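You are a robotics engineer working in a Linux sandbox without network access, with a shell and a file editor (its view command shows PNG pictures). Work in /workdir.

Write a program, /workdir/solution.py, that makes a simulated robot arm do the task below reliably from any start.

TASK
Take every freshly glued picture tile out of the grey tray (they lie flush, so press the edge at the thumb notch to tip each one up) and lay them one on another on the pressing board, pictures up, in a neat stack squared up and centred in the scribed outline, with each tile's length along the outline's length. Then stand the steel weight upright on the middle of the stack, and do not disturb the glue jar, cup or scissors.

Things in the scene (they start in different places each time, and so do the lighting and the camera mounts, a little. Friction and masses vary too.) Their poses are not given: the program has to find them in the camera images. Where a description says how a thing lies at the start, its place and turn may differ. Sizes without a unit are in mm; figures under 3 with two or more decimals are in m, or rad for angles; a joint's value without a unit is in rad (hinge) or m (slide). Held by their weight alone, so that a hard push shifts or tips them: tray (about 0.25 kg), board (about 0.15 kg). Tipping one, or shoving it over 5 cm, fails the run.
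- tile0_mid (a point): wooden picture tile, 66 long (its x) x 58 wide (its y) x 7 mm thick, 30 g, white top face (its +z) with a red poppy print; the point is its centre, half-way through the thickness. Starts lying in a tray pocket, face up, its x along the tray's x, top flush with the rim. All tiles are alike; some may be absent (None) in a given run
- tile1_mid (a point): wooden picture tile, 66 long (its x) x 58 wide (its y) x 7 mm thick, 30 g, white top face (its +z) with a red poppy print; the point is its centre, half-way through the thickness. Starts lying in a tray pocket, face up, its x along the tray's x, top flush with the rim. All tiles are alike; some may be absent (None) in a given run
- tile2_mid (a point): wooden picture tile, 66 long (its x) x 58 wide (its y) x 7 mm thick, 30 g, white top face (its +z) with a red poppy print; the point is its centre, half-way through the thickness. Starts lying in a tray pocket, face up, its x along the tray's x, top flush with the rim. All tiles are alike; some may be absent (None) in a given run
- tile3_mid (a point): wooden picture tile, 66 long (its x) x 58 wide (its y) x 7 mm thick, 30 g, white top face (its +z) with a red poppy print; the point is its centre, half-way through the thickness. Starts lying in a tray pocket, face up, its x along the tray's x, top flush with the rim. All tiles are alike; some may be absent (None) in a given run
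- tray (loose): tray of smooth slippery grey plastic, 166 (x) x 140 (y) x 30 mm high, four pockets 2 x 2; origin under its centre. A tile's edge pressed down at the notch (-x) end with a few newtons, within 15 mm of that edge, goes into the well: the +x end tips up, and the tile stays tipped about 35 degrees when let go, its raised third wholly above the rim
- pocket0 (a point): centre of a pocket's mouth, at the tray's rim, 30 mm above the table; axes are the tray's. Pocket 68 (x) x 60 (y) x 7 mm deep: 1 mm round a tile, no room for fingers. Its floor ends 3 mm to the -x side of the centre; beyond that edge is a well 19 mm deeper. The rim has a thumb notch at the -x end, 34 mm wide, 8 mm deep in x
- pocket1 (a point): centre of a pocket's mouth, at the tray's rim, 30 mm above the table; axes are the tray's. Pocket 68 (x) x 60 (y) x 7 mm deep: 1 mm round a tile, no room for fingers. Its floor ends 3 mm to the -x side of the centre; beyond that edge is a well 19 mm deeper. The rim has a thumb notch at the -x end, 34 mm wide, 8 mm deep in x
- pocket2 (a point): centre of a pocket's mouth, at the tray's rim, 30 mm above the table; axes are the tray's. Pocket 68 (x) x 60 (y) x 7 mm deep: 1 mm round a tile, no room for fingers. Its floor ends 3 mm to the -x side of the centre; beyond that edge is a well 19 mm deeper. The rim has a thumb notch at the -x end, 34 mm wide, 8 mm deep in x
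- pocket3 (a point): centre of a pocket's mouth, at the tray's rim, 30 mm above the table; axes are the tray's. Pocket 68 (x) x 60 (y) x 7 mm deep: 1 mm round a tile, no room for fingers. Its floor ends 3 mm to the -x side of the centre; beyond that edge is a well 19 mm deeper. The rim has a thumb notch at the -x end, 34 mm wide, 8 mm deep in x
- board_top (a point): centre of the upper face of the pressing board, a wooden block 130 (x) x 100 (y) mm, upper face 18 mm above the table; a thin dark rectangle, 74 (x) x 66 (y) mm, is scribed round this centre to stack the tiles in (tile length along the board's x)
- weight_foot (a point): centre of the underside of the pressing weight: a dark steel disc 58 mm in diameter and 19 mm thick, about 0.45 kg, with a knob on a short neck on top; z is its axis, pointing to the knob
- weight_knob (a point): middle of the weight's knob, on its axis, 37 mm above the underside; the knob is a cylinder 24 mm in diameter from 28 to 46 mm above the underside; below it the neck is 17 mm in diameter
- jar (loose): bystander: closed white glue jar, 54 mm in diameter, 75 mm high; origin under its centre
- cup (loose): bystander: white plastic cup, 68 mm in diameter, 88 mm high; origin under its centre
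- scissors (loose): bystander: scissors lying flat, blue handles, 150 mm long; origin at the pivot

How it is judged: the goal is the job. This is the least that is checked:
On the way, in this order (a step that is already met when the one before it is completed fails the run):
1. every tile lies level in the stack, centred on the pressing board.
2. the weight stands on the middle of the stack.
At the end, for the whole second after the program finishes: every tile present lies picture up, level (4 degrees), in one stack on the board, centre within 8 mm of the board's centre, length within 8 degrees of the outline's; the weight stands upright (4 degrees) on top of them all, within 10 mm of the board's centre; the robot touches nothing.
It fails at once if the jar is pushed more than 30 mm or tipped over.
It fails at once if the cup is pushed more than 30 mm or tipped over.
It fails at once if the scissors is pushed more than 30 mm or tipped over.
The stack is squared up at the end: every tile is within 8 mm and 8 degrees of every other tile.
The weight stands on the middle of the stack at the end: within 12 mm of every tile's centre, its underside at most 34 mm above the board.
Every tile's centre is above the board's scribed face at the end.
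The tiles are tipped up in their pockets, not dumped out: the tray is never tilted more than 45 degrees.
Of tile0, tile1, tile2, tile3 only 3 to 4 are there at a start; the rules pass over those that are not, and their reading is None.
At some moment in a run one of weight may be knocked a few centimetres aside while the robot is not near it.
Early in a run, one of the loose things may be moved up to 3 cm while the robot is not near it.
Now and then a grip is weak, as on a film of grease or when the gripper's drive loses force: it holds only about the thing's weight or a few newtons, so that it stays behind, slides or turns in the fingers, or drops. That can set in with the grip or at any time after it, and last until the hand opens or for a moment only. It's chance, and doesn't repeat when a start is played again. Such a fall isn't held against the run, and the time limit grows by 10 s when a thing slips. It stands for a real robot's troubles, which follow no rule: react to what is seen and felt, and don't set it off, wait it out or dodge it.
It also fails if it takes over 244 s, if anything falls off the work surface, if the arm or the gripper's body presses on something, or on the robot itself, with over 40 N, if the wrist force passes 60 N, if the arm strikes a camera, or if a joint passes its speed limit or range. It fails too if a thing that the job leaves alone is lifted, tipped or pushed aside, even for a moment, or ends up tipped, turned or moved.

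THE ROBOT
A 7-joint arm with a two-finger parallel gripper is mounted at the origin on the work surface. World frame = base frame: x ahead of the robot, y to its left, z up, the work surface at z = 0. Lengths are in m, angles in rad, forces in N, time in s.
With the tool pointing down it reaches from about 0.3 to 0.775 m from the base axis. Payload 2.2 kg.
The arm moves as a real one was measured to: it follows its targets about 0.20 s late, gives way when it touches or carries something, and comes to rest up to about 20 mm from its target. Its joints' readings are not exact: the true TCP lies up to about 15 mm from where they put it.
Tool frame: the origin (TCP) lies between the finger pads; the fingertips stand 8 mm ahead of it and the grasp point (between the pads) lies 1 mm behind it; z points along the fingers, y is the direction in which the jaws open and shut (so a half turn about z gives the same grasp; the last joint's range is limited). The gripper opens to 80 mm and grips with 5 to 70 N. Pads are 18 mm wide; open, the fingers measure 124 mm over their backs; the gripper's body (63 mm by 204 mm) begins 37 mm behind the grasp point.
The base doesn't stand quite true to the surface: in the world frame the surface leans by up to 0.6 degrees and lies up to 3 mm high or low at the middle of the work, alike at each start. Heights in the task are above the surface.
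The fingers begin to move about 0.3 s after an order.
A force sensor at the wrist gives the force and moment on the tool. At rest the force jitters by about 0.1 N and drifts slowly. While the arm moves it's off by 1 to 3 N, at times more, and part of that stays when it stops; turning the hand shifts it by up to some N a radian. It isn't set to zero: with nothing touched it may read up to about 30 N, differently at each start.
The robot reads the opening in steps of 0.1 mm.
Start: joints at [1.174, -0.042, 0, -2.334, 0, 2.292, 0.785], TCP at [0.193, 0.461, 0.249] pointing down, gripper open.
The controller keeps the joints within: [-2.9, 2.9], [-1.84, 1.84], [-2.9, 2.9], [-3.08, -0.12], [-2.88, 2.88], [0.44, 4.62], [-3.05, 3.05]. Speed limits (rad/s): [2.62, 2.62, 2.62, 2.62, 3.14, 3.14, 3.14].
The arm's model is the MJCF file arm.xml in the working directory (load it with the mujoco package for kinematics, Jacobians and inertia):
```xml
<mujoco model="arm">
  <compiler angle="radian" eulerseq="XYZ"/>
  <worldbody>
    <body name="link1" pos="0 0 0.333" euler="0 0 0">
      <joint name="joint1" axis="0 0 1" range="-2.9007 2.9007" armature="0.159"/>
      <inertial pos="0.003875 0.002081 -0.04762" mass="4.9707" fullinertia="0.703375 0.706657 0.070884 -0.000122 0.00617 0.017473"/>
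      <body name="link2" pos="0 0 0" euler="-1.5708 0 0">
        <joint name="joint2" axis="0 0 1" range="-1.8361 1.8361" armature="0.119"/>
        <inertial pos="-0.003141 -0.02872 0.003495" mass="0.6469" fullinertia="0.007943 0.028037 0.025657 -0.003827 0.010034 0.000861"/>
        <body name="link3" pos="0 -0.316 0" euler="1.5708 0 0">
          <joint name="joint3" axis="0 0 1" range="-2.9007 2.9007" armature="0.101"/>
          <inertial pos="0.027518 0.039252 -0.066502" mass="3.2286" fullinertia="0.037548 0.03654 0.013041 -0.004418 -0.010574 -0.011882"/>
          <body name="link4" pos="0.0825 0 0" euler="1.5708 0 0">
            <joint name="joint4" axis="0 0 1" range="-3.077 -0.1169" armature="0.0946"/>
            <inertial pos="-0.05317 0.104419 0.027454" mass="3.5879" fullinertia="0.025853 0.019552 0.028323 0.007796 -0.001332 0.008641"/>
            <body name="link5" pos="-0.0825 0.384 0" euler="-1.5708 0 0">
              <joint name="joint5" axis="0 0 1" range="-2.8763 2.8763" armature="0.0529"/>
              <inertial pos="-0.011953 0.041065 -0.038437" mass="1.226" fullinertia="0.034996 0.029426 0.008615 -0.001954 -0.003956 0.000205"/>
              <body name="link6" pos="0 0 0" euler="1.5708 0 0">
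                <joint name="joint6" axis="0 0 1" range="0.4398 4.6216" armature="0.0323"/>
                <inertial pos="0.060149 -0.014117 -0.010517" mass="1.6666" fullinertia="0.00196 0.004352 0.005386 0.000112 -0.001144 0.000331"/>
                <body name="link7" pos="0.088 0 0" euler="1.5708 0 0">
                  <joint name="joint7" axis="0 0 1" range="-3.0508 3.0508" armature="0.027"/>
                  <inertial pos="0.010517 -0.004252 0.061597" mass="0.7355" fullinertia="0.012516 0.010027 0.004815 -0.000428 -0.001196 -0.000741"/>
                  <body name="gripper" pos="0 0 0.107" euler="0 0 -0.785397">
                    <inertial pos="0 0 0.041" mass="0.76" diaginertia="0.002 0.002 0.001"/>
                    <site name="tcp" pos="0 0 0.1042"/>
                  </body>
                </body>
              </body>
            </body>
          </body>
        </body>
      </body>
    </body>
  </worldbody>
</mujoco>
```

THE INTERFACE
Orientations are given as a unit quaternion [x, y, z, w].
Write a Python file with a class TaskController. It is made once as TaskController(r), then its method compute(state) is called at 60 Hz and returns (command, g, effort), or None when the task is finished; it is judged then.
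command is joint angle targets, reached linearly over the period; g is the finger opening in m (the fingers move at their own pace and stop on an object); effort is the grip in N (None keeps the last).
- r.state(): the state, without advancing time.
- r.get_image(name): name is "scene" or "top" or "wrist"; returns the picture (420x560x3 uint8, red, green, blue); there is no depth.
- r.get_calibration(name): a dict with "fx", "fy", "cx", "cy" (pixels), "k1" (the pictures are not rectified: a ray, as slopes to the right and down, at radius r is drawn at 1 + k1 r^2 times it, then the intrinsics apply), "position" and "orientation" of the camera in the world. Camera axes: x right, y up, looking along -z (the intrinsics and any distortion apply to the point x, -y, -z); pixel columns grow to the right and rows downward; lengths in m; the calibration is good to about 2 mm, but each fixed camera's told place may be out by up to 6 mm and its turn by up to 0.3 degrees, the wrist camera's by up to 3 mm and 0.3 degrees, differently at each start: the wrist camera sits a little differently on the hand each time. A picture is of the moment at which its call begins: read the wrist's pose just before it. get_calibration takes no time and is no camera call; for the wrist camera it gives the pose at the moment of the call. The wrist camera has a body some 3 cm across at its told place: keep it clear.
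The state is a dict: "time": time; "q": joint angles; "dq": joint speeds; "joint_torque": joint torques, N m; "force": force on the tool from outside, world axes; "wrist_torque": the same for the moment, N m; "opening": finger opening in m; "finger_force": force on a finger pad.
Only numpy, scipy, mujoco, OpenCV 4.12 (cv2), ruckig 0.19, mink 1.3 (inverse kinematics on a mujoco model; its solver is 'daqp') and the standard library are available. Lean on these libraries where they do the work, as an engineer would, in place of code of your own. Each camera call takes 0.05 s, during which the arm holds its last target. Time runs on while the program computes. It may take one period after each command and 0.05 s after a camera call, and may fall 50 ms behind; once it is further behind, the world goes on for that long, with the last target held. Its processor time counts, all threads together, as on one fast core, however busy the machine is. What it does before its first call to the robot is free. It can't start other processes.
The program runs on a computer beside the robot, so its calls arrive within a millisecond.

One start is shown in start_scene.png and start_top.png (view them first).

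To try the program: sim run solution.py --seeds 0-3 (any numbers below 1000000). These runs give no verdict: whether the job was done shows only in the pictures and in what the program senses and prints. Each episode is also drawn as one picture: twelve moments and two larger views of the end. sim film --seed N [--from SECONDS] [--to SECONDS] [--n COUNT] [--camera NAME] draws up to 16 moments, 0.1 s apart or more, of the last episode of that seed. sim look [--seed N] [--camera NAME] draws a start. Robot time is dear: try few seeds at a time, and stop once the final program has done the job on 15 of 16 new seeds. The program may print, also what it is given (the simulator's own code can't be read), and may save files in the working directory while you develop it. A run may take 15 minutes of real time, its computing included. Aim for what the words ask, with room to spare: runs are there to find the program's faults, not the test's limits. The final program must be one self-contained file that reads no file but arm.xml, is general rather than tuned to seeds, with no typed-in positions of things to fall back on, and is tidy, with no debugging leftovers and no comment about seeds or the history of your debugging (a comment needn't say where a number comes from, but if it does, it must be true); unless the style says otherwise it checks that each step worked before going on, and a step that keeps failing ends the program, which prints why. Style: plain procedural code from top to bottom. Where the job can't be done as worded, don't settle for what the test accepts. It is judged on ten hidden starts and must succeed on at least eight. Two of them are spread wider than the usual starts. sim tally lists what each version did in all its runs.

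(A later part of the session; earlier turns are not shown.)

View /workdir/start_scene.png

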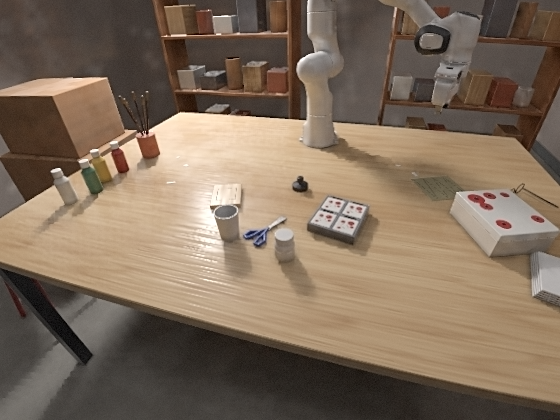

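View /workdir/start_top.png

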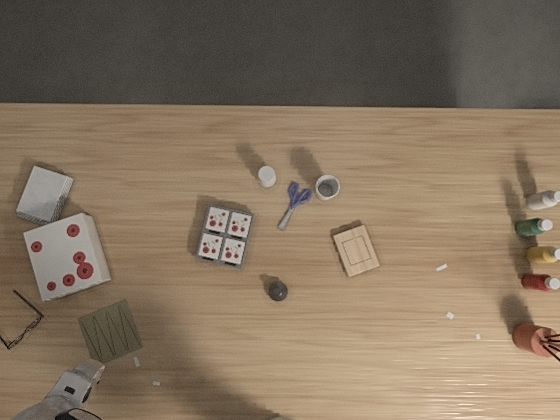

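```bash
cd /workdir && wc -l solution.py && sed -n 1,560p solution.py
```

```bash
cd /workdir && sed -n 561,1200p solution.py
```

```bash
cd /workdir && cat dev/go.sh; cat dev/ed.py; ls dev | head -50; sim tally | tail -30
```

```text
1210 solution.py
"""Stack the picture tiles on the pressing board and stand the weight on them.

The top camera says roughly where things are. Everything is measured again with the wrist
camera just before it is touched, so that the error of the joint readings cancels.

Poses are 4 x 4 matrices with z up. The hand's origin is between the fingertips, its x points
to the camera's side and its jaws move along y. A tile's origin is the centre of its picture.
Functions that move the robot are generators that yield once per control period.
"""
from itertools import permutations
from types import SimpleNamespace

import cv2
import mink
import mujoco
import numpy as np
from ruckig import InputParameter, Ruckig, Trajectory
from scipy.interpolate import CubicSpline
from scipy.optimize import least_squares
from scipy.spatial import KDTree
from scipy.spatial.transform import Rotation

cv2.setNumThreads(1)

# The things.
TILE_HALF = np.array([0.033, 0.029])
TILE_THICK = 0.007
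FACE_HALF = TILE_HALF - 0.0003
POPPIES = np.array([[-0.014, 0.010, 0], [-0.012, -0.013, 0], [0.002, 0.017, 0], [0.019, -0.015, 0]])
POPPY_RADII = np.array([0.010, 0.007, 0.006, 0.0055])
POPPY_POINTS = slice(-64, None)   # their part of tile_edges()
TRAY_HALF = np.array([0.083, 0.070])
TRAY_HEIGHT = 0.030
POCKET_OFFSET = np.array([0.040, 0.034])
BOARD_HALF = np.array([0.065, 0.050])
BOARD_HEIGHT = 0.018
OUTLINE_HALF = np.array([0.036, 0.032])   # to the middle of the scribed line
DISC_RADIUS = 0.029
DISC_THICK = 0.019
KNOB_RADIUS = 0.012
WEIGHT_HEIGHT = 0.046
TALL_HEIGHT = 0.090
FLAT_HEIGHT = 0.012
TIPPED = np.radians(-35)

# The hand.
TIP_AHEAD = 0.008
OPEN = 0.080
BODY_HALF = np.array([0.032, 0.102])
BODY_HEIGHT = 0.045
WRIST_HEIGHT = 0.219
FLIP = np.diag([1.0, -1.0, -1.0])

# The arm's own servo (a joint spring plus a spring at the flange) and its joint friction.
DT = 1 / 60
LEAD = 5
JOINT_STIFFNESS = np.diag([40.0, 30, 50, 25, 35, 25, 10])
JOINT_DAMPING = np.diag([4.0, 6, 5, 5, 3, 2, 1])
FLANGE_STIFFNESS = np.diag([400.0, 400, 400, 15, 15, 15])
FLANGE_DAMPING = np.diag([37.0, 37, 37, 2, 2, 2])
FRICTION = np.array([0.6, 1.1, 0.55, 0.8, 0.8, 0.6, 0.36])

# How the job is done.
JOINT_SPEEDS = np.array([1.1, 1.1, 1.1, 1.1, 1.4, 1.4, 2.0])
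PRESS_PITCH = np.radians(-20)
END_GRIP = 0.024
GRIP_DEPTH = 0.0055
CARRY_HEIGHT = 0.057
KNOB_GRIP_HEIGHT = 0.029
TILE_OPENING = 0.076
KNOB_OPENING = 0.048
TILE_EFFORT = 30
WEIGHT_EFFORT = 60
TRIES = 5

MODEL = mujoco.MjModel.from_xml_path("arm.xml")
JOINT_RANGE = MODEL.jnt_range.copy()
MODEL.jnt_range += [0.15, -0.15]
DATA = mujoco.MjData(MODEL)
IK_STATE = mink.Configuration(MODEL)
IK_HAND = mink.FrameTask("tcp", "site", position_cost=1.0, orientation_cost=0.3)
IK_POSTURE = mink.PostureTask(MODEL, cost=np.array([1, 1, 20, 1, 60, 1, 1]) * 1e-4)
IK_POSTURE.set_target(np.zeros(7))
IK_LIMITS = [mink.ConfigurationLimit(MODEL)]

rig = SimpleNamespace()     # the robot: its latest state and what it is being told
scene = SimpleNamespace()   # what is known about the things on the table


class GiveUp(Exception):
    """A step keeps failing; the message says which."""


def say(text):
    print(f"{rig.state['time']:6.1f} s  {text}")


# ---------------------------------------------------------------- geometry

def pose(xyz=(0, 0, 0), yaw=0.0, pitch=0.0, roll=0.0):
    out = np.eye(4)
    out[:3, :3] = Rotation.from_euler("ZYX", [yaw, pitch, roll]).as_matrix()
    out[:3, 3] = xyz
    return out


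def shift(x=0.0, y=0.0, z=0.0):
    out = np.eye(4)
    out[:3, 3] = x, y, z
    return out


def apply(frame, points):
    return np.asarray(points) @ frame[:3, :3].T + frame[:3, 3]


def relative(frame, other):
    return np.linalg.inv(frame) @ other


def yaw_of(frame):
    return np.arctan2(frame[1, 0], frame[0, 0])


def tilt_of(frame):
    return np.arccos(np.clip(frame[2, 2], -1, 1))


def apart(a, b):
    """Horizontal distance between two poses."""
    return np.linalg.norm(a[:2, 3] - b[:2, 3])


def box_distance(frame, half, points):
    """Horizontal distance of points from the rectangle of that half size round a frame."""
    local = apply(np.linalg.inv(pose(frame[:3, 3], yaw_of(frame))), points)[..., :2]
    return np.linalg.norm(np.maximum(np.abs(local) - half, 0), axis=-1)


def hand_at(q):
    DATA.qpos[:] = q
    mujoco.mj_kinematics(MODEL, DATA)
    tool = DATA.site_xmat[0].reshape(3, 3)
    out = np.eye(4)
    out[:3, :3] = tool @ FLIP
    out[:3, 3] = DATA.site_xpos[0] + TIP_AHEAD * tool[:, 2]
    return out


def hand_now():
    return hand_at(rig.state["q"])


def wrapped(angle):
    return (angle + np.pi) % (2 * np.pi) - np.pi


def twist_of(hand):
    """About how far a hand pose turns the last joint from the middle of its range."""
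    return wrapped(yaw_of(hand) - np.arctan2(hand[1, 3], hand[0, 3]) - np.pi / 4)


def hand_coordinates(hand, twist):
    """Position, yaw, pitch and roll. The yaw is the one nearest to `twist` that the last joint
    can reach."""
    reachable = twist + wrapped(twist_of(hand) - twist)
    if abs(reachable) > np.pi + 0.15:
        reachable = twist_of(hand)
    angles = Rotation.from_matrix(hand[:3, :3]).as_euler("ZYX")
    return np.r_[hand[:3, 3], np.arctan2(hand[1, 3], hand[0, 3]) + np.pi / 4 + reachable, angles[1:]]


def solve_joints(hand, q):
    tcp = apply(hand, [0, 0, TIP_AHEAD])
    IK_HAND.set_target(mink.SE3.from_rotation_and_translation(
        mink.SO3.from_matrix(hand[:3, :3] @ FLIP), tcp))
    IK_STATE.update(q)
    for _ in range(12):
        step = mink.solve_ik(IK_STATE, [IK_HAND, IK_POSTURE], 1.0, "daqp", limits=IK_LIMITS)
        size = np.abs(step).max()
        IK_STATE.integrate_inplace(step, min(1.0, 0.2 / max(size, 1e-9)))
        if size < 1e-4:
            break
    return IK_STATE.q.copy()


# ---------------------------------------------------------------- motion

def servo(now, ahead, speed_now=np.zeros(7), speed=np.zeros(7), accel=np.zeros(7)):
    """Set the joint targets that put the soft, sticky arm on `now`, heading for `ahead`."""
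    q, dq = rig.state["q"], rig.state["dq"]
    DATA.qpos[:] = q
    mujoco.mj_fwdPosition(MODEL, DATA)
    jac, inertial = np.zeros((6, 7)), np.zeros(7)
    mujoco.mj_jacBody(MODEL, DATA, jac[:3], jac[3:], MODEL.body("gripper").id)
    mujoco.mj_mulM(MODEL, DATA, inertial, accel)
    stiffness = JOINT_STIFFNESS + jac.T @ FLANGE_STIFFNESS @ jac
    damping = JOINT_DAMPING + jac.T @ FLANGE_DAMPING @ jac
    error = now - q
    rig.bias = np.clip(rig.bias + 6 * DT * np.clip(stiffness @ error, -0.55 * FRICTION, 0.55 * FRICTION),
                       -6 * FRICTION, 6 * FRICTION)
    torque = (inertial + damping @ (speed + 0.8 * (speed_now - dq)) + rig.bias
              + 0.9 * FRICTION * np.clip((speed + 9 * error) / 0.005, -1, 1))
    rig.command = np.clip(ahead + 0.5 * error + np.linalg.solve(stiffness, torque), *JOINT_RANGE.T)
    rig.joints = now
    if rig.holding and rig.state["opening"] < rig.holding:
        rig.holding, rig.lost_at = None, hand_now()


def hold(seconds):
    for _ in range(round(seconds / DT)):
        servo(rig.joints, rig.joints)
        yield


def settle(within=0.001):
    """Hold until the hand is still and on its target."""
    target = hand_at(rig.joints)
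    for _ in range(45):
        if (np.linalg.norm(hand_now()[:3, 3] - target[:3, 3]) < within
                and np.abs(rig.state["dq"]).max() < 0.02):
            return
        yield from hold(DT)


def plan(hand, speed):
    """Joint samples, one per period, that take the hand along a straight line to a pose."""
    start, end = (hand_coordinates(h, -rig.joints[6]) for h in (hand_at(rig.joints), hand))
    length = np.linalg.norm(end[:3] - start[:3])
    pieces = 2 + int(length / 0.05 + np.abs(end - start)[3:].max() / 0.25)
    joints = [rig.joints]
    for between in np.linspace(start, end, pieces + 1)[1:]:
        joints.append(solve_joints(pose(between[:3], *between[3:]), joints[-1]))
    if np.linalg.norm(hand_at(joints[-1])[:3, 3] - hand[:3, 3]) > 0.004:
        raise GiveUp(f"the point {hand[:3, 3].round(3)} is out of reach")
    # The path's parameter is the time that it takes at full speed.
    spans = np.maximum(np.abs(np.diff(joints, axis=0) / JOINT_SPEEDS).max(1), length / pieces / speed)
    knots = np.r_[0, np.cumsum(spans + 1e-4)]
    path = CubicSpline(knots, joints, bc_type="natural")
    effort = max(np.abs(path(knots, 1) / JOINT_SPEEDS).max() / 2.7, length / knots[-1] / 0.75, 0.05)
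    timing, profile = InputParameter(1), Trajectory(1)
    timing.target_position = [knots[-1]]
    timing.max_velocity, timing.max_acceleration, timing.max_jerk = [1.0], [1 / effort], [4.5 / effort]
    Ruckig(1).calculate(timing, profile)

    def samples(step):
        times = np.minimum(np.arange(0, profile.duration + 3 * step, step), profile.duration)
        return path([profile.at_time(t)[0][0] for t in times])

    sharpest = np.abs(np.diff(samples(DT), 2, axis=0)).max() / DT ** 2
    return np.pad(samples(DT / np.sqrt(max(sharpest / 8, 1))), ((LEAD, LEAD), (0, 0)), mode="edge")


def follow(joints, stop=None):
    """Run through joint samples. Returns the index at which `stop` came true, or None."""
    speeds = np.gradient(joints, DT, axis=0)
    accels = np.gradient(speeds, DT, axis=0)
    for i in range(len(joints) - LEAD):
        if stop and stop():
            return i
        servo(joints[i], joints[i + LEAD], speeds[i], speeds[i + LEAD], accels[i + LEAD])
        yield
    return None


def move(hand, speed=0.35, stop=None):
    """Go straight to a pose. Returns True if `stop` came true and the arm braked on the way."""
    if np.allclose(hand_at(rig.joints), hand, atol=3e-4):
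        return False
    joints = plan(hand, speed)
    stopped = yield from follow(joints, stop)
    if stopped is not None:
        pace = np.r_[0, np.ones(LEAD), np.linspace(1, 0, 20), np.zeros(LEAD)]
        path = CubicSpline(np.arange(len(joints)), joints)
        yield from follow(path(np.minimum(stopped + np.cumsum(pace), len(joints) - 1)))
    return stopped is not None


def travel(hand, stop=None):
    """Like move, but by a way nearer to the robot if the straight one passes the jar or the cup."""
    here, way = hand_at(rig.joints), []
    if apart(here, hand) > 0.12 and min(here[2, 3], hand[2, 3]) < TALL_HEIGHT + 0.02:
        line = np.linspace(here[:2, 3], hand[:2, 3], 24)
        in_the_way = scene.tall[KDTree(line).query(scene.tall)[0] < 0.08]
        clear = max(in_the_way[:, 0].min(initial=2.0) - 0.09, 0.48)
        way = [shift(clear - end[0, 3]) @ end for end in (here, hand) if end[0, 3] > clear + 0.005]
    for goal in (*way, hand):
        if (yield from move(goal, stop=stop)):
            return True
    return False


def mean_force(seconds):
    readings = []
    for _ in hold(seconds):
        readings.append(rig.state["force"])
        yield
    return np.mean(readings, axis=0)


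def touch(hand, force, speed):
    """Go slowly to a pose. Returns True if something pushed back before it was reached."""
    yield from settle()
    free = yield from mean_force(0.1)
    bias = rig.bias.copy()
    back = hand_now()[:3, 3] - hand[:3, 3]
    back /= np.linalg.norm(back)
    recent = [0.0] * 3

    def pushed_back():
        recent.append((rig.state["force"] - free) @ back)
        return min(recent[-3:]) > force

    met = (yield from follow(plan(hand, speed), pushed_back)) is not None
    if met or np.mean(recent[-6:]) > force / 2:
        rig.joints, rig.bias = rig.state["q"].copy(), bias
    return met


def fingers(opening):
    """Order the fingers and wait until they have arrived or stopped on something."""
    rig.opening, rig.holding = opening, None
    seen = []
    while len(seen) < 150 and abs(rig.state["opening"] - opening) > 0.001:
        seen.append(rig.state["opening"])
        if len(seen) > 35 and np.ptp(seen[-8:]) < 0.0002:
            break
        yield from hold(DT)


def grasp(width, effort):
    """Shut the fingers on a thing of that width, and watch it from then on. Returns success."""
    rig.effort, rig.lost_at = effort, None
    yield from fingers(width - 0.012)
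    if abs(rig.state["opening"] - width) < 0.004:
        rig.holding = width - 0.005
    return rig.holding is not None


# ---------------------------------------------------------------- cameras

def snap(name):
    """A picture with its camera's pose (x right, y down, z ahead) and optics."""
    told = rig.robot.get_calibration(name)
    hand = hand_at(rig.robot.state()["q"])
    image = rig.robot.get_image(name).astype(np.float32)
    frame = np.eye(4)
    frame[:3, :3] = Rotation.from_quat(told["orientation"]).as_matrix() @ FLIP
    frame[:3, 3] = told["position"]
    if name == "wrist":
        frame = frame @ shift(*rig.mount_error)
    optics = np.array([[told["fx"], 0, told["cx"]], [0, told["fy"], told["cy"]], [0, 0, 1]])
    return SimpleNamespace(image=image, frame=frame, optics=optics, hand=hand,
                           distortion=np.array([told["k1"], 0, 0, 0]))


def project(view, points):
    local = (points - view.frame[:3, 3]) @ view.frame[:3, :3]
    slopes = local[..., :2] / np.maximum(local[..., 2:], 0.01)
    spread = 1 + view.distortion[0] * np.minimum((slopes ** 2).sum(-1, keepdims=True), 2)
    return slopes * spread * np.diag(view.optics)[:2] + view.optics[:2, 2]


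def sample(picture, pixels):
    pixels = pixels.astype(np.float32)
    return cv2.remap(picture, pixels[..., 0], pixels[..., 1], cv2.INTER_LINEAR,
                     borderMode=cv2.BORDER_REPLICATE)


def flatten(view, centre, half, cell):
    """The picture redrawn on a level grid (rows along x, columns along y), and the grid."""
    xs, ys = (np.arange(-h, h, cell) for h in half)
    grid = np.stack(np.meshgrid(xs, ys, [0.0], indexing="ij"), -1)[:, :, 0] + centre
    return sample(view.image, project(view, grid)), grid


def redness(image):
    """High on a poppy, near zero or below on wood, white and blue."""
    red, green, blue = cv2.split(cv2.GaussianBlur(image, (0, 0), 0.8))
    return (red - green - np.abs(green - blue)) / (red + 10)


def greyness(image):
    """0 on wood, lit or shaded, and 1 where the picture is much less warm than that."""
    red, _, blue = cv2.split(cv2.GaussianBlur(image, (0, 0), 0.8))
    warmth = np.log((red + 3) / (blue + 3))
    return np.clip((np.percentile(warmth, 60) - warmth - 0.13) / 0.1, 0, 1)


def disc_mean(picture, radius, inner=0.0):
    size = int(radius) + 1
    distance = np.hypot(*np.mgrid[-size:size + 1, -size:size + 1])
    kernel = ((distance <= radius) & (distance >= inner)).astype(np.float32)
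    return cv2.filter2D(picture.astype(np.float32), -1, kernel / kernel.sum())


def peak(score):
    return np.unravel_index(np.argmax(score), score.shape)


def rectangle_edges(half, count=14):
    """Points on a rectangle's sides (+x, +y, -x, -y) and their outward normals."""
    points, normals = [], []
    for normal in np.array([[1, 0], [0, 1], [-1, 0], [0, -1]]):
        for along in np.linspace(-0.88, 0.88, count):
            points.append([*(half * (normal + along * normal[::-1])), 0])
            normals.append([*normal, 0])
    return np.array(points), np.array(normals, float)


def circle_normals(count):
    angles = np.arange(count) * 2 * np.pi / count
    return np.c_[np.cos(angles), np.sin(angles), np.zeros(count)]


def tile_edges():
    """Edge points of a tile's picture, with normals that point into the white."""
    points, normals = rectangle_edges(FACE_HALF)
    ring = circle_normals(16)
    rims = [centre + radius * ring for centre, radius in zip(POPPIES, POPPY_RADII)]
    return np.vstack([points, *rims]), np.vstack([-normals, *[ring] * 4])


def fit_edges(view, channel, guess, points, normals, freedom, reach, line_width=None):
    """Refine a pose so that its model points lie on edges that brighten along their normals,
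    or on dark lines of `line_width` pixels. `freedom` is how far the guess may be out along
    and about its axes. Returns the pose and the share of the points in view that it explains."""
    picture = np.log(cv2.GaussianBlur(view.image[..., channel], (0, 0), 0.7) + 20)
    tangents = np.cross([0, 0, 1], normals)
    size = np.array(picture.shape[::-1])
    tolerance = max(1.2, 0.0005 * view.optics[0, 0] / np.linalg.norm(guess[:3, 3] - view.frame[:3, 3]))

    def moved(x):
        change = shift(*(x[:3] * freedom[:3]))
        change[:3, :3] = cv2.Rodrigues(x[3:] * freedom[3:])[0]
        return guess @ change

    x, share = np.zeros(6), 0.0
    for span in sorted({reach, max(reach // 2, 3), 3}, reverse=True) + [2]:
        frame = moved(x)
        pixels, along, outward = (project(view, apply(frame, points + 1e-4 * step))
                                  for step in (0, tangents, normals))
        across = (along - pixels)[:, ::-1] * [1, -1]
        across *= np.sign(((outward - pixels) * across).sum(1, keepdims=True))
        across /= np.linalg.norm(across, axis=1, keepdims=True) + 1e-12
        steps = np.arange(-span - 1, span + 2.0)

        def profile(offset):
            return sample(picture, pixels[:, None] + (steps + offset)[:, None] * across[:, None])

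        if line_width:
            response = np.minimum(profile(-line_width), profile(line_width)) - profile(0)
            response = cv2.blur(response, (3, 1))
        else:
            response = profile(1) - profile(-1)
        best = (response / (1 + (steps / span) ** 2))[:, 1:-1].argmax(1) + 1
        before, top, after = (response[np.arange(len(best)), best + k] for k in (-1, 0, 1))
        offsets = steps[best] + np.clip((after - before) / np.maximum(4 * top - 2 * (before + after), 1e-6), -1, 1)
        in_view = ((pixels > 4) & (pixels < size - 5)).all(1)
        found = in_view & (top > 0.06)
        if found.sum() < 12:
            return guess, 0.0
        edges = (pixels + offsets[:, None] * across)[found]

        def misses(x):
            return ((project(view, apply(moved(x), points[found])) - edges) * across[found]).sum(1)

        def misfit(x, limit=span / 3):
            return np.r_[limit * np.arctan(misses(x) / limit), x]

        x = least_squares(misfit, x, max_nfev=10).x
        share = (np.abs(misses(x)) < tolerance).sum() / in_view.sum()
    return moved(x), share


def fit_tile(view, guess, reach=6):
    """Refine a tile's pose on its poppies first, because other edges may lie near its border."""
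    points, normals = tile_edges()
    freedom = np.array([0.02] * 3 + [0.4] * 3)
    guess, _ = fit_edges(view, 2, guess, points[POPPY_POINTS], normals[POPPY_POINTS], freedom, reach)
    return fit_edges(view, 2, guess, points, normals, freedom, 3)


def find_tiles(view):
    """Poses of the tiles whose four poppies are all in a wrist picture."""
    red = (redness(view.image) > 0.17).astype(np.uint8)
    cv2.drawContours(red, cv2.findContours(red, cv2.RETR_EXTERNAL, cv2.CHAIN_APPROX_SIMPLE)[0], -1, 1, -1)
    depth = cv2.GaussianBlur(cv2.distanceTransform(red, cv2.DIST_L2, 5), (0, 0), 2)
    tops = (depth > 2) & (depth >= cv2.dilate(depth, np.ones((11, 11))))
    spots = cv2.connectedComponentsWithStats(tops.astype(np.uint8))[3][1:]
    radii = np.array([depth[round(v), round(u)] for u, v in spots])
    blend = np.linalg.solve(np.c_[POPPIES[:3, :2], np.ones(3)].T, [*POPPIES[3, :2], 1])
    tiles, used = [], set()
    for big in np.argsort(-radii):
        near = [i for i in np.argsort(np.linalg.norm(spots - spots[big], axis=1))[1:7] if radii[i] < radii[big]]
        guesses = []
        for second, third in permutations(near, 2):
            misses = np.linalg.norm(spots - blend @ spots[[big, second, third]], axis=1)
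            group = [big, second, third, misses.argmin()]
            if misses.min() > 2 * radii[big] or len(set(group) - used) < 4:
                continue
            _, turns, places, errors = cv2.solvePnPGeneric(
                POPPIES, spots[group], view.optics, view.distortion, flags=cv2.SOLVEPNP_IPPE)
            for turn, place, error in zip(turns, places, errors):
                local = shift(*place.ravel())
                local[:3, :3] = cv2.Rodrigues(turn)[0]
                seen_radius = radii[big] * local[2, 3] / view.optics[0, 0]
                if error[0] < 2 and local[:3, 2] @ local[:3, 3] < 0 and 0.003 < seen_radius < 0.012:
                    guesses.append((view.frame @ local, group))
        fits = [(*fit_tile(view, guess), group) for guess, group in guesses if guess[2, 2] > 0]
        if fits:
            tile, share, group = max(fits, key=lambda fit: fit[1])
            if share > 0.7:
                tiles.append(tile)
                used.update(group)
    return tiles


def find_board(view, centre, half, cell):
    """Rough pose of the board, from its scribed rectangle and its own four edges."""
    image, grid = flatten(view, centre, half, cell)
    shade = np.log(cv2.GaussianBlur(image, (0, 0), 0.6) + 20)
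    width = 2 * round(0.004 / cell) + 1
    lines = np.minimum(cv2.morphologyEx(shade[..., 1], cv2.MORPH_BLACKHAT, np.ones((width, width))), 0.25)
    edges = np.minimum(cv2.morphologyEx(shade, cv2.MORPH_GRADIENT, np.ones((3, 3))).max(-1), 0.25) / 2
    wooden = (disc_mean(greyness(image), 0.015 / cell) < 0.6).astype(np.float32)
    rows, columns = lines.shape
    side = int(np.hypot(rows, columns))
    best = (-1.0, None)
    for degrees in range(-90, 90, 4):
        turn = cv2.getRotationMatrix2D((columns / 2, rows / 2), -degrees, 1)
        turn[:, 2] += (side - columns) / 2, (side - rows) / 2
        score = np.zeros((side, side), np.float32)
        for marks, size in ((lines, OUTLINE_HALF), (edges, BOARD_HALF)):
            turned = cv2.warpAffine(marks * wooden, turn, (side, side))
            a, b = np.round(size / cell).astype(int)
            for axis, reach, window in ((0, a, (2 * b + 1, 1)), (1, b, (1, 2 * a + 1))):
                strength = np.sqrt(np.maximum(cv2.blur(turned, window), 0))
                score += np.roll(strength, reach, axis) + np.roll(strength, -reach, axis)
        row, column = peak(score)
        if score[row, column] > best[0]:
            v, u = cv2.invertAffineTransform(turn) @ [column, row, 1]
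            best = (score[row, column], pose(grid[0, 0] + [u * cell, v * cell, 0], np.radians(degrees)))
    return best[1]


def fit_outline(view, guess, sides=4):
    """Refine the board's pose on the outline's first `sides` sides. Height needs all four."""
    points, normals = (part[:14 * sides] for part in rectangle_edges(OUTLINE_HALF))
    freedom = np.array([0.02, 0.02, 0.02 if sides == 4 else 1e-6, 1e-6, 1e-6, 0.3])
    width = 0.002 * view.optics[0, 0] / np.linalg.norm(view.frame[:3, 3] - guess[:3, 3])
    return fit_edges(view, 1, guess, points, normals, freedom, 12 if sides == 4 else 7, width)


def find_weight(view, centre, half, cell, on_wood=True):
    """Rough pose of the weight's foot, or None: a dark disc with lighter things round it."""
    image, grid = flatten(view, np.add(centre, [0, 0, DISC_THICK]), half, cell)
    light = image.max(-1)
    dark = np.clip((0.75 - light / np.percentile(light, 70)) / 0.35, 0, 1)
    score = disc_mean(dark, 0.9 * DISC_RADIUS / cell) - 0.6 * disc_mean(dark, 0.040 / cell, 0.033 / cell)
```

```text
    if on_wood:
        score -= 0.5 * disc_mean(greyness(image), 0.038 / cell, 0.033 / cell)
    return shift(*grid[peak(score)]) @ shift(z=-DISC_THICK) if score.max() > 0.35 else None


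def fit_weight(view, guess):
    """Refine the weight's pose on its disc's silhouette: the lower rim on the camera's side."""
    normals = circle_normals(48)
    points = DISC_RADIUS * normals
    points[normals @ (view.frame[:3, 3] - guess[:3, 3]) < DISC_RADIUS, 2] = DISC_THICK
    freedom = np.array([0.02, 0.02, 0.003, 1e-6, 1e-6, 1e-6])
    for reach in (20, 10):
        guess, share = fit_edges(view, 0, guess, points, normals, freedom, reach)
    return guess, share


def calibrate_wrist():
    """Find where the wrist camera really sits, from the open fingertips in its picture: the rows
    of the pads' front edges and the columns of their innermost corners."""
    view = snap("wrist")
    picture = np.log(cv2.GaussianBlur(view.image[..., 0], (0, 0), 0.7) + 20)
    gap = rig.state["opening"] / 2
    marks = apply(view.hand, [[0.0075, side * (gap + 0.004), 0.001] for side in (1, -1)]
                  + [[-0.0095, side * gap, 0.002] for side in (1, -1)])
    steps = np.arange(-22, 22.1, 0.25)

    def edge(pixel, way):
        strip = sample(picture, pixel + steps[:, None, None] * way + np.arange(-2, 3)[:, None] * way[::-1])
        return pixel + steps[4 + np.argmax((strip[8:] - strip[:-8]).mean(1))] * way

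    expected = project(view, marks)
    rows = [edge(pixel, np.array([0, -1]))[1] for pixel in expected[:2]]
    columns = [side * max(side * edge([pixel[0], row + down], np.array([side, 0]))[0] for down in range(28, 44, 3))
               for pixel, row, side in zip(expected[2:], rows, (1, -1))]
    told = view.frame

    def misfit(error):
        view.frame = told @ shift(*error)
        pixels = project(view, marks)
        return np.r_[pixels[:2, 1] - rows, pixels[2:, 0] - columns]

    result = least_squares(misfit, np.zeros(3), x_scale=1e-3)
    if np.linalg.norm(result.x) < 0.007 and np.abs(result.fun).max() < 3:
        rig.mount_error = result.x
    else:
        say("the fingertips are not clear in the wrist picture: using the camera's told place")
    rig.camera = relative(view.hand, told @ shift(*rig.mount_error))


def viewpoint(target, distance, turn):
    """The hand pose, turned like `turn`, from which the wrist camera has `target` in the part of
    its picture above the fingers. Near the base the hand leans outward, to keep the wrist clear."""
    radial = pose(yaw=np.arctan2(target[1, 3], target[0, 3]))
    for lean in np.arange(0, 0.8, 0.05):
        hand = radial @ pose(pitch=lean) @ radial.T @ turn
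        hand[:3, 3] += target[:3, 3] - apply(hand @ rig.camera, [0, -0.08 * distance, distance])
        if np.linalg.norm(apply(hand, [0, 0, WRIST_HEIGHT])[:2]) > 0.35:
            break
    return hand


def look(hand):
    yield from travel(hand)
    yield from settle(0.004)
    return snap("wrist")


# ---------------------------------------------------------------- the table

def survey_table():
    """Rough places of the tray, the board, the weight and the bystanders."""
    view = snap("top")
    middle, half, cell = (0.55, 0.0), (0.30, 0.48), 0.002
    image, grid = flatten(view, [*middle, TRAY_HEIGHT], half, cell)
    red = redness(image) > 0.25
    if red.sum() < 20:
        raise GiveUp("no tiles are to be seen on the table")
    densest = grid[peak(disc_mean(red, 0.08 / cell))]
    poppies = grid[red & (np.linalg.norm(grid - densest, axis=-1) < 0.12)]
    scene.tray = pose((poppies.min(0) + poppies.max(0)) / 2)
    scene.board = find_board(view, [*middle, BOARD_HEIGHT], half, 0.003)
    scene.weight = find_weight(view, [*middle, 0], half, cell)
    if scene.weight is None:
        raise GiveUp("the weight is not to be seen on the table")

    def others(points):
        rest = (box_distance(scene.tray, 0, points) > 0.135) & (box_distance(scene.weight, 0, points) > 0.05)
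        return np.vstack([points[rest][::4, :2], [2.0, 0.0]])

    image, grid = flatten(view, [0.65, 0, FLAT_HEIGHT], half, cell)
    scene.flat = others(grid[greyness(image) > 0.9])
    image, grid = flatten(view, [0.65, 0, TALL_HEIGHT - 0.01], half, cell)
    blue = disc_mean(image[..., 2] > 1.2 * image[..., 0], 0.012 / cell) > 0.1
    white = (greyness(image) > 0.05) & ~blue
    cores = disc_mean(np.minimum(2 * greyness(image), 1) * white, 0.022 / cell) > 0.65
    blobs = white & (disc_mean(cores, 0.02 / cell) > 0.001)
    _, labels, stats, _ = cv2.connectedComponentsWithStats(blobs.astype(np.uint8))
    scene.tall = others(grid[blobs & (stats[labels, cv2.CC_STAT_AREA] * cell ** 2 > 0.0015)])


def table_height(points):
    """The table's height as the arm reckons it, from the board's and the tray's."""
    way = scene.tray[:2, 3] - scene.board[:2, 3]
    along = (points[..., :2] - scene.board[:2, 3]) @ way / (way @ way)
    return np.interp(along, [0, 1], [scene.board[2, 3] - BOARD_HEIGHT, scene.tray[2, 3] - TRAY_HEIGHT])


def ground(points, weight=True):
    """The height of whatever is known to lie under each point."""
    table = table_height(points)
    tops = [(box_distance(scene.tray, TRAY_HALF, points) < 0.002, table + TRAY_HEIGHT),
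            (box_distance(scene.board, BOARD_HALF, points) < 0.002, scene.board[2, 3]),
            (box_distance(scene.board, TILE_HALF, points) < 0.002, slot(scene.stacked)[2, 3]),
            (KDTree(scene.flat).query(points[:, :2])[0] < 0.008, table + FLAT_HEIGHT),
            (KDTree(scene.tall).query(points[:, :2])[0] < 0.02, table + TALL_HEIGHT)]
    if weight:
        distance = box_distance(scene.weight, 0, points)
        tops += [(distance < DISC_RADIUS + 0.003, scene.weight[2, 3] + DISC_THICK),
                 (distance < KNOB_RADIUS + 0.005, scene.weight[2, 3] + WEIGHT_HEIGHT)]
    return np.max([np.where(under, top, table) for under, top in tops], axis=0)


def headroom(hand, width, opening, weight=True):
    """The least height above the ground of the fingertips, from shut on `width` to open, of the
    gripper's body and of the camera."""
    tips = [[x, side * y, 0] for x in (-0.009, 0, 0.009) for side in (-1, 1)
            for y in np.linspace(width / 2 + 0.003, opening / 2 + 0.015, 4)]
    body = [[x, y, BODY_HEIGHT] for x in np.linspace(-1, 1, 3) * BODY_HALF[0]
            for y in np.linspace(-1, 1, 11) * BODY_HALF[1]]
    points = apply(hand, [*tips, *body, rig.camera[:3, 3] - [0, 0, 0.02]])
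    return (points[:, 2] - ground(points, weight)).min()


def spare_spot():
    """A free place on the table near the hand."""
    spots = np.array([[x, y, 0] for x in np.arange(0.36, 0.6, 0.02) for y in np.arange(-0.36, 0.37, 0.02)])
    room = np.min([box_distance(scene.tray, TRAY_HALF, spots), box_distance(scene.board, BOARD_HALF, spots),
                   KDTree(scene.flat).query(spots[:, :2])[0],
                   *[box_distance(thing, 0, spots) - 0.05 for thing in (scene.weight, *scene.strays)]], axis=0)
    spot = spots[np.argmax(np.minimum(room, 0.09) - 0.05 * box_distance(hand_now(), 0, spots))]
    return pose([*spot[:2], table_height(spot)], np.arctan2(spot[1], spot[0]))


def search_places():
    """Places from above which the camera sees all of the table round the tray and the board."""
    ends = np.array([scene.tray[:2, 3], scene.board[:2, 3]])
    return [shift(*(place + [ahead, 0]), TILE_THICK) for ahead in (-0.08, 0.06)
            for place in np.linspace(*ends[::int(np.sign(ahead))], 3)]


def at_carrying_height(hand):
    return pose([*hand[:2, 3], table_height(hand[:3, 3]) + CARRY_HEIGHT], yaw_of(hand))


# ---------------------------------------------------------------- the board

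def choose_stack_turn():
    """The hand holds a tile from the tray by its far end. Turn the stack about if the hand would
    then come close to the jar or the cup, and note if it does so either way."""
    tall = np.c_[scene.tall, np.zeros(len(scene.tall))]
    plain, turned = (box_distance(scene.board @ shift(end), BODY_HALF, tall).min()
                     for end in (END_GRIP, -END_GRIP))
    scene.cramped = max(plain, turned) < 0.012
    turn = plain < min(0.035, turned - 0.005) and not scene.cramped
    scene.stack_turn = pose(yaw=np.pi if turn else 0.0)


def measure_board():
    """Find the board, starting from a rough idea of where it is. Returns success."""
    for attempt in range(2):
        turn = pose(yaw=yaw_of(scene.board), pitch=-0.2 * attempt)
        view = yield from look(viewpoint(scene.board, 0.24 + 0.05 * attempt, turn))
        board, share = fit_outline(view, find_board(view, scene.board[:3, 3], (0.11, 0.11), 0.001))
        if share > 0.7:
            scene.board = board if board[:3, 0] @ scene.board[:3, 0] > 0 else board @ pose(yaw=np.pi)
            return True
    return False


def slot(level):
    """Where the picture of the tile at that level (1 is the lowest) belongs."""
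    return scene.board @ scene.stack_turn @ shift(z=level * TILE_THICK)


def in_slot(tile, level, slack=1.0):
    """Whether a tile lies within 3.5 mm and 3 degrees (times `slack`) of its place in the stack."""
    error = relative(slot(level), tile)
    return (np.linalg.norm(error[:2, 3]) < 0.0035 * slack and abs(yaw_of(error)) < np.radians(3) * slack
            and tilt_of(error) < np.radians(5))


def beside_stack(rise=0.0):
    """The hand pose at carrying height that puts the camera over the outline's corner, from
    where it sees two of the outline's sides past the stack."""
    return scene.board @ pose([-0.038, 0.028, CARRY_HEIGHT - BOARD_HEIGHT + rise], pitch=-2 * rise)


def look_at_board(rise):
    """Look at the board and follow it if it has moved. Returns the uppermost tile on it (or None)
    and whether the outline is seen to be empty."""
    view = yield from look(beside_stack(rise))
    tiles = [tile for tile in find_tiles(view)
             if apart(tile, scene.board) < 0.05 and tile[2, 3] < view.hand[2, 3] - 0.003]
    top = max(tiles, key=lambda tile: tile[2, 3], default=None)
    middle, _ = flatten(view, scene.board[:3, 3], (0.022, 0.022), 0.001)
    bare = top is None and (redness(middle) > 0.2).mean() < 0.01
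    board, share = fit_outline(view, scene.board) if bare else (None, 0.0)
    if share < 0.85 or abs(board[2, 3] - scene.board[2, 3]) > 0.005:
        board, share = fit_outline(view, scene.board, 2)
    if share < 0.8 and top is not None:
        under_top = pose([*top[:2, 3], scene.board[2, 3]], yaw_of(top @ scene.stack_turn))
        board, share = max((board, share), fit_outline(view, under_top, 2), key=lambda fit: fit[1])
    if share > 0.7:
        scene.board = board
    return top, bare and share > 0.7


def inspect_stack():
    """Count the stacked tiles from the height of the top one, which itself counts only if it is
    in place; one that has passed before is allowed a little more. Returns that tile, or None,
    and sets whether the stack is in doubt."""
    scene.stack_in_doubt = True
    for rise in (0.0, 0.05, 0.0, 0.1):
        top, empty = yield from look_at_board(rise)
        if empty:
            scene.stacked, scene.stack_in_doubt = 0, False
        elif top is not None:
            level = max(round((top[2, 3] - scene.board[2, 3]) / TILE_THICK), 1)
            scene.stack_in_doubt = not in_slot(top, level, 1.4 if level <= scene.stacked else 1.0)
            scene.stacked = min(scene.stacked, level - 1) if scene.stack_in_doubt else level
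        else:
            if rise == 0.05:
                yield from measure_board()
            continue
        return top
    return None


# ---------------------------------------------------------------- the tiles

def measure_tray():
    """Find the tray from the tiles in it, and count them."""
    for attempt in range(2 * TRIES):
        turn = pose(yaw=yaw_of(scene.tray), pitch=0.15 * (attempt // 2 % 3))
        tiles = find_tiles((yield from look(viewpoint(scene.tray, 0.27 + 0.01 * attempt, turn))))
        if not tiles:
            continue
        axes = pose(yaw=yaw_of(sum(tiles)))
        places = apply(axes.T, [tile[:3, 3] for tile in tiles])
        tray = axes @ shift(*(places.min(0) + places.max(0)) / 2)
        centred = apart(tray, scene.tray) < 0.015 and abs(yaw_of(relative(tray, scene.tray))) < 0.2
        scene.tray = tray
        if len(tiles) == 4 or (len(tiles) == 3 and centred):
            scene.total = len(tiles)
            return
    raise GiveUp("three or four tiles are not to be seen in the tray")


def over_tray(tile):
    return box_distance(scene.tray, TRAY_HALF, tile[:3, 3]) < 0.015


def seated(tile):
    """Whether a tile lies flush in a pocket."""
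    return over_tray(tile) and abs(tile[2, 3] - scene.tray[2, 3]) < 0.0045 and tilt_of(tile) < np.radians(5)


def follow_tray(tiles):
    """Keep the tray's pose up to date from a tile that still lies in its pocket."""
    for tile in filter(seated, tiles):
        pocket = np.sign(relative(scene.tray, tile)[:2, 3]) * POCKET_OFFSET
        scene.tray = pose([*tile[:2, 3], scene.tray[2, 3]], yaw_of(tile)) @ shift(*-pocket)
        return


def find_stray(place):
    """The uppermost tile near a place that is neither in its pocket nor on the stack. Any others
    are noted for later."""
    for pitch in (0.0, -0.3):
        tiles = find_tiles((yield from look(viewpoint(shift(*place[:2, 3], 0.02), 0.28, pose(pitch=pitch)))))
        strays = sorted((tile for tile in tiles if not seated(tile) and apart(tile, scene.board) > 0.012),
                        key=lambda tile: tile[2, 3])
        if strays:
            scene.strays = [other for other in scene.strays
                            if min(apart(other, tile) for tile in strays) > 0.04] + strays[:-1]
            return strays[-1]
    return None


def misplaced_on_stack():
    """After a mishap near the stack: the tile that has to come off it, or None."""
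    if not scene.stack_in_doubt:
        return None
    top = yield from inspect_stack()
    if not scene.stack_in_doubt:
        return None
    if top is None:
        top = yield from find_stray(scene.board)
    if top is None:
        raise GiveUp("the top of the stack cannot be made out")
    return top


def tiles_in_tray():
    """The tiles in and on the tray. A second view is tried if the first shows none."""
    for pitch in (-0.1, 0.15):
        view = yield from look(viewpoint(scene.tray, 0.25, pose(yaw=yaw_of(scene.tray), pitch=pitch)))
        tiles = [tile for tile in find_tiles(view) if over_tray(tile)]
        if tiles:
            follow_tray(tiles)
            return tiles
    return []


def next_tile():
    """The tile to take next: strays first, then those in the tray, then any that a search finds."""
    while scene.strays:
        tile = yield from find_stray(scene.strays.pop())
        if tile is not None:
            return tile
    tiles = yield from tiles_in_tray()
    if tiles:
        return min(tiles, key=lambda tile: (seated(tile), apart(tile, scene.board)))
    for place in search_places():
        tile = yield from find_stray(place)
        if tile is not None:
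            return tile
    raise GiveUp("a tile is missing: it is nowhere to be seen with its picture up")


def look_at_tile(tile, turn):
    """Measure a tile again from close by; None if it is not there."""
    for distance, lean in ((0.16, 0.0), (0.21, 0.2)):
        view = yield from look(viewpoint(tile, distance, turn @ pose(pitch=lean)))
        near = [seen for seen in find_tiles(view) if np.linalg.norm(seen[:3, 3] - tile[:3, 3]) < 0.032]
        if near:
            return min(near, key=lambda seen: apart(seen, tile))
        seen, share = fit_tile(view, tile, 12)
        if share > 0.75:
            return seen
    return None


def tip_up(tile):
    """Press a tile's notch end into the well with the shut fingers. Returns the pose that the
    tile should then have, or None. The hand leans, so that it presses with the fingertips' near
    edge, but so little that its body stays above the weight."""
    rig.opening = 0.0
    tile = yield from look_at_tile(tile, pose(yaw=yaw_of(tile), pitch=PRESS_PITCH))
    if tile is None:
        return None
    follow_tray([tile])
    level = pose(tile[:3, 3], yaw_of(tile))
    press = shift(-0.031) @ pose(pitch=PRESS_PITCH) @ shift(0.009)
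    yield from fingers(0.0)
    yield from move(level @ shift(z=0.007) @ press)
    yield from touch(level @ shift(z=-0.019) @ press, 4.0, 0.02)
    yield from hold(0.15)
    yield from move(level @ shift(-0.004, 0, 0.012) @ press, 0.06)
    return level @ shift(-0.006) @ pose(pitch=TIPPED)


def tile_width(grip):
    return 2 * np.abs(grip[1, :2]) @ TILE_HALF


def tile_grips(tile):
    """The workable ways to take a tile, best first, each as the tile's pose in the hand: across
    its width or its length, by its middle or by its end."""
    options = []
    for quarter in range(4):
        end = END_GRIP if quarter % 2 == 0 else END_GRIP - 0.004
        for along in (0.0, end):
            grip = pose([-along, 0, GRIP_DEPTH], quarter * np.pi / 2)
            hands = [target @ np.linalg.inv(grip) for target in (tile, slot(scene.stacked + 1))]
            taking, laying = (headroom(hand, tile_width(grip), TILE_OPENING) for hand in hands)
            awkward = sum(abs(twist_of(hand) + np.pi / 4) + 5 * (abs(twist_of(hand)) > 2.7) for hand in hands)
            if taking > 0.003 - GRIP_DEPTH:
                options.append((1000 * (min(taking, 0) + min(laying, 0)) - 0.4 * awkward
                                - quarter % 2 - 20 * along, grip))
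    return [grip for _, grip in sorted(options, key=lambda option: -option[0])]


def held_tile(view, grip):
    """The tile's pose in the hand as the picture shows it, or None if it is gone or has turned.
    The jaws leave it free only to slide along the pads and to turn between them."""
    if not rig.holding:
        return None
    points, normals = tile_edges()
    points, normals = apply(grip, points), normals @ grip[:3, :3].T
    freedom = np.array([0.01, 0.001, 0.01, 0.003, 0.3, 0.003])
    moved, share = fit_edges(view, 2, view.hand, points, normals, freedom, 14)
    _, poppy_share = fit_edges(view, 2, moved, points[POPPY_POINTS], normals[POPPY_POINTS], freedom / 1000, 3)
    now = relative(view.hand, moved) @ grip
    return now if (share + poppy_share) / 2 > 0.55 and tilt_of(now) < np.radians(8) else None


def pick_tile(tile, grip):
    """Take a tile and hold it level at carrying height. Returns its pose in the hand, or None
    if the fingers did not get it."""
    hand = tile @ np.linalg.inv(grip)
    opening = min(OPEN, tile_width(grip) + 0.016)
    yield from fingers(opening)
    # The weight may have been knocked here unseen, so the guarded approach starts above it.
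    approach = max(0.016, table_height(hand[:3, 3]) + WEIGHT_HEIGHT + 0.003 - hand[2, 3])
    yield from move(hand @ shift(z=approach))
    if (yield from touch(hand, 3.5, 0.025)):
        yield from move(hand_now() @ shift(z=0.001))
    yield from settle()
    short = relative(hand, hand_now())[2, 3]
    got = short < GRIP_DEPTH - 0.001 and (yield from grasp(tile_width(grip), TILE_EFFORT))
    if not got:
        scene.misses += 1
        yield from fingers(opening)
    slope = np.r_[0.008 * hand[2, 0] / np.sin(-TIPPED) * hand[:2, 0], 0]
    out = shift(*slope) @ shift(z=max(0.036, at_carrying_height(hand)[2, 3] - hand[2, 3])) @ hand
    yield from move(out, 0.07)
    return shift(z=-short) @ grip if got else None


def carry_tile(hand, grip):
    """Take the tile in the hand to a pose, stopping for a look at it whenever the fingers' force
    changes. Returns its pose in the hand, or None if it is gone or has turned."""
    stopped = True
    while stopped and grip is not None:
        squeeze = rig.state["finger_force"]
        stopped = rig.holding and (yield from travel(
            hand, lambda: abs(rig.state["finger_force"] - squeeze) > 0.4 * TILE_EFFORT))
        yield from settle(0.004)
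        grip = held_tile(snap("wrist"), grip)
    return grip


def set_tile_aside():
    """Put the tile in the hand, however it hangs, on a free place on the table, or note where it
    fell. The hand leans forward, so that a tile that hangs down lands picture up."""
    spot = spare_spot()
    for hand in (shift(z=0.05) @ at_carrying_height(hand_now()),
                 spot @ pose([0, 0, CARRY_HEIGHT + 0.05], pitch=0.25), spot @ pose([0, 0, 0.07], pitch=0.25)):
        if rig.holding:
            yield from travel(hand)
    if rig.holding:
        yield from touch(spot @ pose([0.01, 0, 0.006], pitch=0.25), 2.5, 0.03)
    scene.strays.append((hand_now() if rig.holding else rig.lost_at) @ shift(-0.015))
    scene.stack_in_doubt |= apart(scene.strays[-1], scene.board) < 0.12
    yield from fingers(OPEN)
    yield from move(shift(z=0.02) @ at_carrying_height(hand_now()))


def lay_tile(grip):
    """Lay the tile in the hand on the stack, by touch. Returns False if it slipped on the way."""
    place = slot(scene.stacked + 1)
    hand = place @ np.linalg.inv(grip)
    above = at_carrying_height(hand)
    grip = yield from carry_tile(above, grip)
    grip = yield from carry_tile(shift(z=0.008) @ hand, grip)
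    if grip is None:
        return False
    yield from touch(shift(z=-0.002) @ place @ np.linalg.inv(grip), 2.0, 0.012)
    # Ease off first: fingertips that rest on the tile below would drag it as they open.
    yield from move(shift(z=0.0012) @ hand_now())
    yield from fingers(min(OPEN, tile_width(grip) + 0.014))
    yield from move(above)
    return True


def stack_tile(tile):
    """One try at adding a tile to the stack. Returns what went wrong, or None."""
    grips = [] if seated(tile) else tile_grips(tile)
    if not grips and over_tray(tile):
        tile = yield from tip_up(tile)
        if tile is None:
            return "the tile was not in its pocket"
        grips = [shift(-END_GRIP, 0, GRIP_DEPTH)]
    if not grips:
        return "there is no room for the fingers round the tile"
    grip = grips[scene.misses % len(grips)]
    rig.opening = min(OPEN, tile_width(grip) + 0.016)
    seen = yield from look_at_tile(tile, tile @ np.linalg.inv(grip))
    if seen is None or tilt_of(relative(tile, seen)) > np.radians(12):
        scene.strays.append(tile)
        return "the tile does not lie as expected"
    grip = yield from pick_tile(seen, grip)
    if grip is None:
        scene.strays.append(seen)
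        return "the fingers did not get the tile"

    grip = yield from carry_tile(at_carrying_height(hand_now()), grip)
    if scene.cramped and over_tray(seen):
        yield from set_tile_aside()
        return "there is no room beside the stack for this grip"
    grip = yield from carry_tile(beside_stack(), grip)
    if grip is not None:
        yield from inspect_stack()
        if scene.stack_in_doubt:
            yield from set_tile_aside()
            return "the stack needs putting right first"
    if grip is None or not (yield from lay_tile(grip)):
        yield from set_tile_aside()
        return "the tile slipped"

    before = scene.stacked
    yield from inspect_stack()
    if scene.stacked <= before:
        if not scene.stack_in_doubt:
            scene.strays.append(scene.board)
        return "the tile did not land in its place"
    return None


def stack_tiles():
    """Stack tiles until all that were counted lie in the stack and the tray is seen to be empty."""
    failures, highest = 0, scene.stacked
    while True:
        tile = yield from misplaced_on_stack()
        if tile is None and scene.stacked >= scene.total:
            scene.total = scene.stacked + len((yield from tiles_in_tray()))
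            if scene.stacked == scene.total:
                return
        trouble = yield from stack_tile((yield from next_tile()) if tile is None else tile)
        say(trouble or f"{scene.stacked} of {scene.total} tiles stacked")
        if scene.stacked > highest:
            failures, highest, scene.misses = 0, scene.stacked, 0
        failures += trouble is not None
        if failures == TRIES:
            raise GiveUp(f"a tile cannot be stacked: {trouble}")


# ---------------------------------------------------------------- the weight

def grounded(view, weight):
    """The weight's pose, slid along the line of sight until it stands on what is under it."""
    foot = np.median(ground(weight[:3, 3] + 0.01 * circle_normals(9), weight=False))
    sight = view.frame[:3, 3] - apply(weight, [0, 0, DISC_THICK])
    return shift(*sight * (foot - weight[2, 3]) / sight[2]) @ weight


def look_at_weight(place, distance):
    """Look for the weight near a place. Returns whether it was found."""
    place = shift(*place[:2, 3], ground(place[None, :3, 3], weight=False)[0])
    view = yield from look(viewpoint(place, distance, pose()))
    rough = find_weight(view, place[:3, 3], (0.36 * distance, 0.55 * distance), 0.0015, on_wood=False)
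    if rough is None:
        return False
    weight, share = fit_weight(view, grounded(view, rough))
    if share > 0.45:
        scene.weight = grounded(view, weight)
    return share > 0.45


def locate_weight():
    for place in (scene.weight, *search_places()):
        if (yield from look_at_weight(place, 0.30)) and (yield from look_at_weight(scene.weight, 0.20)):
            return
    raise GiveUp("the weight is not to be seen standing anywhere")


def carry_weight(target):
    """Take the weight by its knob and stand it on a target. Returns whether it stayed in the hand."""
    knob = scene.weight @ shift(z=KNOB_GRIP_HEIGHT)
    hand = max((knob @ pose(yaw=yaw) for yaw in (0.0, 0.5, -0.5, 1.0, -1.0, 1.5)),
               key=lambda hand: min(headroom(hand, 2 * KNOB_RADIUS, KNOB_OPENING, weight=False), 0.005))
    yield from fingers(KNOB_OPENING)
    yield from move(shift(z=0.026) @ hand)
    if (yield from touch(hand, 3.5, 0.04)):
        yield from move(shift(z=0.004) @ hand_now())
    yield from settle()
    held_at = hand_now()[2, 3] - scene.weight[2, 3]
    high = max(slot(scene.total)[2, 3], scene.weight[2, 3]) + 0.016 + held_at
    if not (yield from grasp(2 * KNOB_RADIUS, WEIGHT_EFFORT)):
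        yield from fingers(KNOB_OPENING)
    yield from move(pose([*hand[:2, 3], high], yaw_of(hand)), 0.12)
    if rig.holding:
        yield from travel(pose([*target[:2, 3], high], yaw_of(hand)))
    if rig.holding:
        yield from move(pose(target[:3, 3] + [0, 0, held_at + 0.016], yaw_of(hand)))
        yield from touch(pose(target[:3, 3] + [0, 0, held_at - 0.007], yaw_of(hand)), 3.5, 0.015)
    kept = rig.holding is not None
    if kept:
        scene.weight = shift(*target[:3, 3])
    elif rig.lost_at is not None:
        scene.weight = shift(*rig.lost_at[:2, 3])
    yield from fingers(KNOB_OPENING)
    yield from move(shift(z=0.03) @ hand_now())
    return kept


def stand_weight():
    """One try at standing the weight on the stack. Returns what went wrong, or None."""
    yield from locate_weight()
    if not (yield from carry_weight(slot(scene.total))):
        trouble = "the weight slipped"
        yield from locate_weight()
    elif (yield from look_at_weight(scene.weight, 0.19)) and apart(scene.weight, scene.board) < 0.005:
        return None
    else:
        trouble = "the weight is not on the middle of the stack"
        yield from locate_weight()
        if apart(scene.weight, scene.board) < 0.012:
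            return trouble
    scene.stack_in_doubt = apart(scene.weight, scene.board) < 0.15
    for _ in range(TRIES):
        if box_distance(scene.board, BOARD_HALF, scene.weight[:3, 3]) > DISC_RADIUS:
            return trouble
        yield from carry_weight(spare_spot())
        yield from locate_weight()
    raise GiveUp("the weight cannot be cleared off the board to check the stack")


# ---------------------------------------------------------------- the job

def job():
    scene.stacked, scene.strays, scene.misses, scene.stack_in_doubt = 0, [], 0, False
    try:
        survey_table()
        choose_stack_turn()
        yield from hold(0.4)
        calibrate_wrist()
        rough = scene.board
        if not (yield from measure_board()):
            raise GiveUp("the outline on the board is not to be seen")
        # Bring the bystanders from the top camera's reckoning into the arm's.
        offset = np.clip(scene.board[:2, 3] - rough[:2, 3], -0.02, 0.02)
        scene.tall, scene.flat = scene.tall + offset, scene.flat + offset
        yield from measure_tray()
        for _ in range(TRIES):
            yield from stack_tiles()
            trouble = yield from stand_weight()
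            say(trouble or "done: the weight stands on the stack")
            if trouble is None:
                return
        raise GiveUp(f"the weight cannot be stood on the stack: {trouble}")
    except GiveUp as reason:
        say(f"giving up: {reason}")


class TaskController:
    def __init__(self, r):
        rig.robot, rig.state = r, r.state()
        rig.joints = np.array(rig.state["q"])
```

```text
#!/bin/bash
# go.sh seeds [extra tail]
cd /workdir; cat solution.py $2 dev/tail.py > dev/dbg.py; sim run dev/dbg.py --seeds $1 | tee dev/last.txt
awk '/^seed [0-9]+:/{s=$2; sub(":","",s)} /dump /{print "mv dev/d_"$2".pkl dev/s"s".pkl"}' dev/last.txt | sh
import re
class Ed:
    def __init__(s): s.s=open('/workdir/solution.py').read()
    def fn(s,name,new):
        m=re.search(r'^def '+name+r'\(.*?(?=^\n\n(?:def |# ---|class ))',s.s,re.S|re.M); s.s=s.s[:m.start()]+new.strip('\n')+'\n'+s.s[m.end():]
    def sub(s,a,b):
        assert a in s.s,a; s.s=s.s.replace(a,b)
    def save(s): open('/workdir/solution.py','w').write(s.s)
an1.py
cal_tail.py
dbg.py
drop_tail.py
ed.py
ev.py
ev2.py
ex1.pkl
ex1.py
go.sh
id1.py
id2.py
iktest.py
kin.py
last.txt
pat.py
rep.py
s1.pkl
s115.pkl
s17.pkl
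s2.pkl
s21.pkl
s22.pkl
s25.pkl
s26.pkl
s27.pkl
s3.pkl
s30.pkl
s4.pkl
s5.pkl
s6.pkl
s61.pkl
s7.pkl
s74.pkl
s8.pkl
s91.pkl
show.py
t1.py
t2.py
tail.py
top_100.png
top_101.png
top_102.png
top_103.png
top_104.png
top_105.png
top_106.png
top_107.png
top_108.png
top_109.png
version 1, dev/ex1.py: 1 runs, on seeds 1; peak wrist force 1 N, highest fall 0 mm, largest shift of a thing to be left alone 0 mm
version 2, dev/dbg.py: 1 runs, on seeds 1; peak wrist force 6 N, highest fall 1 mm, largest shift of a thing to be left alone 2 mm
version 3, dev/dbg.py: 2 runs, on seeds 21,30; peak wrist force 6 N, highest fall 0 mm, largest shift of a thing to be left alone 5 mm
version 4, dev/dbg.py: 2 runs, on seeds 21,30; peak wrist force 8 N, highest fall 2 mm, largest shift of a thing to be left alone 8 mm
version 5, dev/dbg.py: 2 runs, on seeds 3,7; peak wrist force 3 N, highest fall 0 mm, largest shift of a thing to be left alone 0 mm
version 6, dev/dbg.py: 4 runs, on seeds 2,4,6,17; peak wrist force 12 N, highest fall 38 mm, largest shift of a thing to be left alone 7 mm
version 7, dev/dbg.py: 6 runs, on seeds 5,8,22,25-27; peak wrist force 6 N, highest fall 31 mm, largest shift of a thing to be left alone 33 mm
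version 8, dev/dbg.py: 4 runs, on seeds 61,74,91,115; peak wrist force 11 N, highest fall 4 mm, largest shift of a thing to be left alone 5 mm
version 9, dev/dbg.py: 1 runs, on seeds 61; peak wrist force 6 N, highest fall 5 mm, largest shift of a thing to be left alone 2 mm
The program as it stands hasn't run.
```

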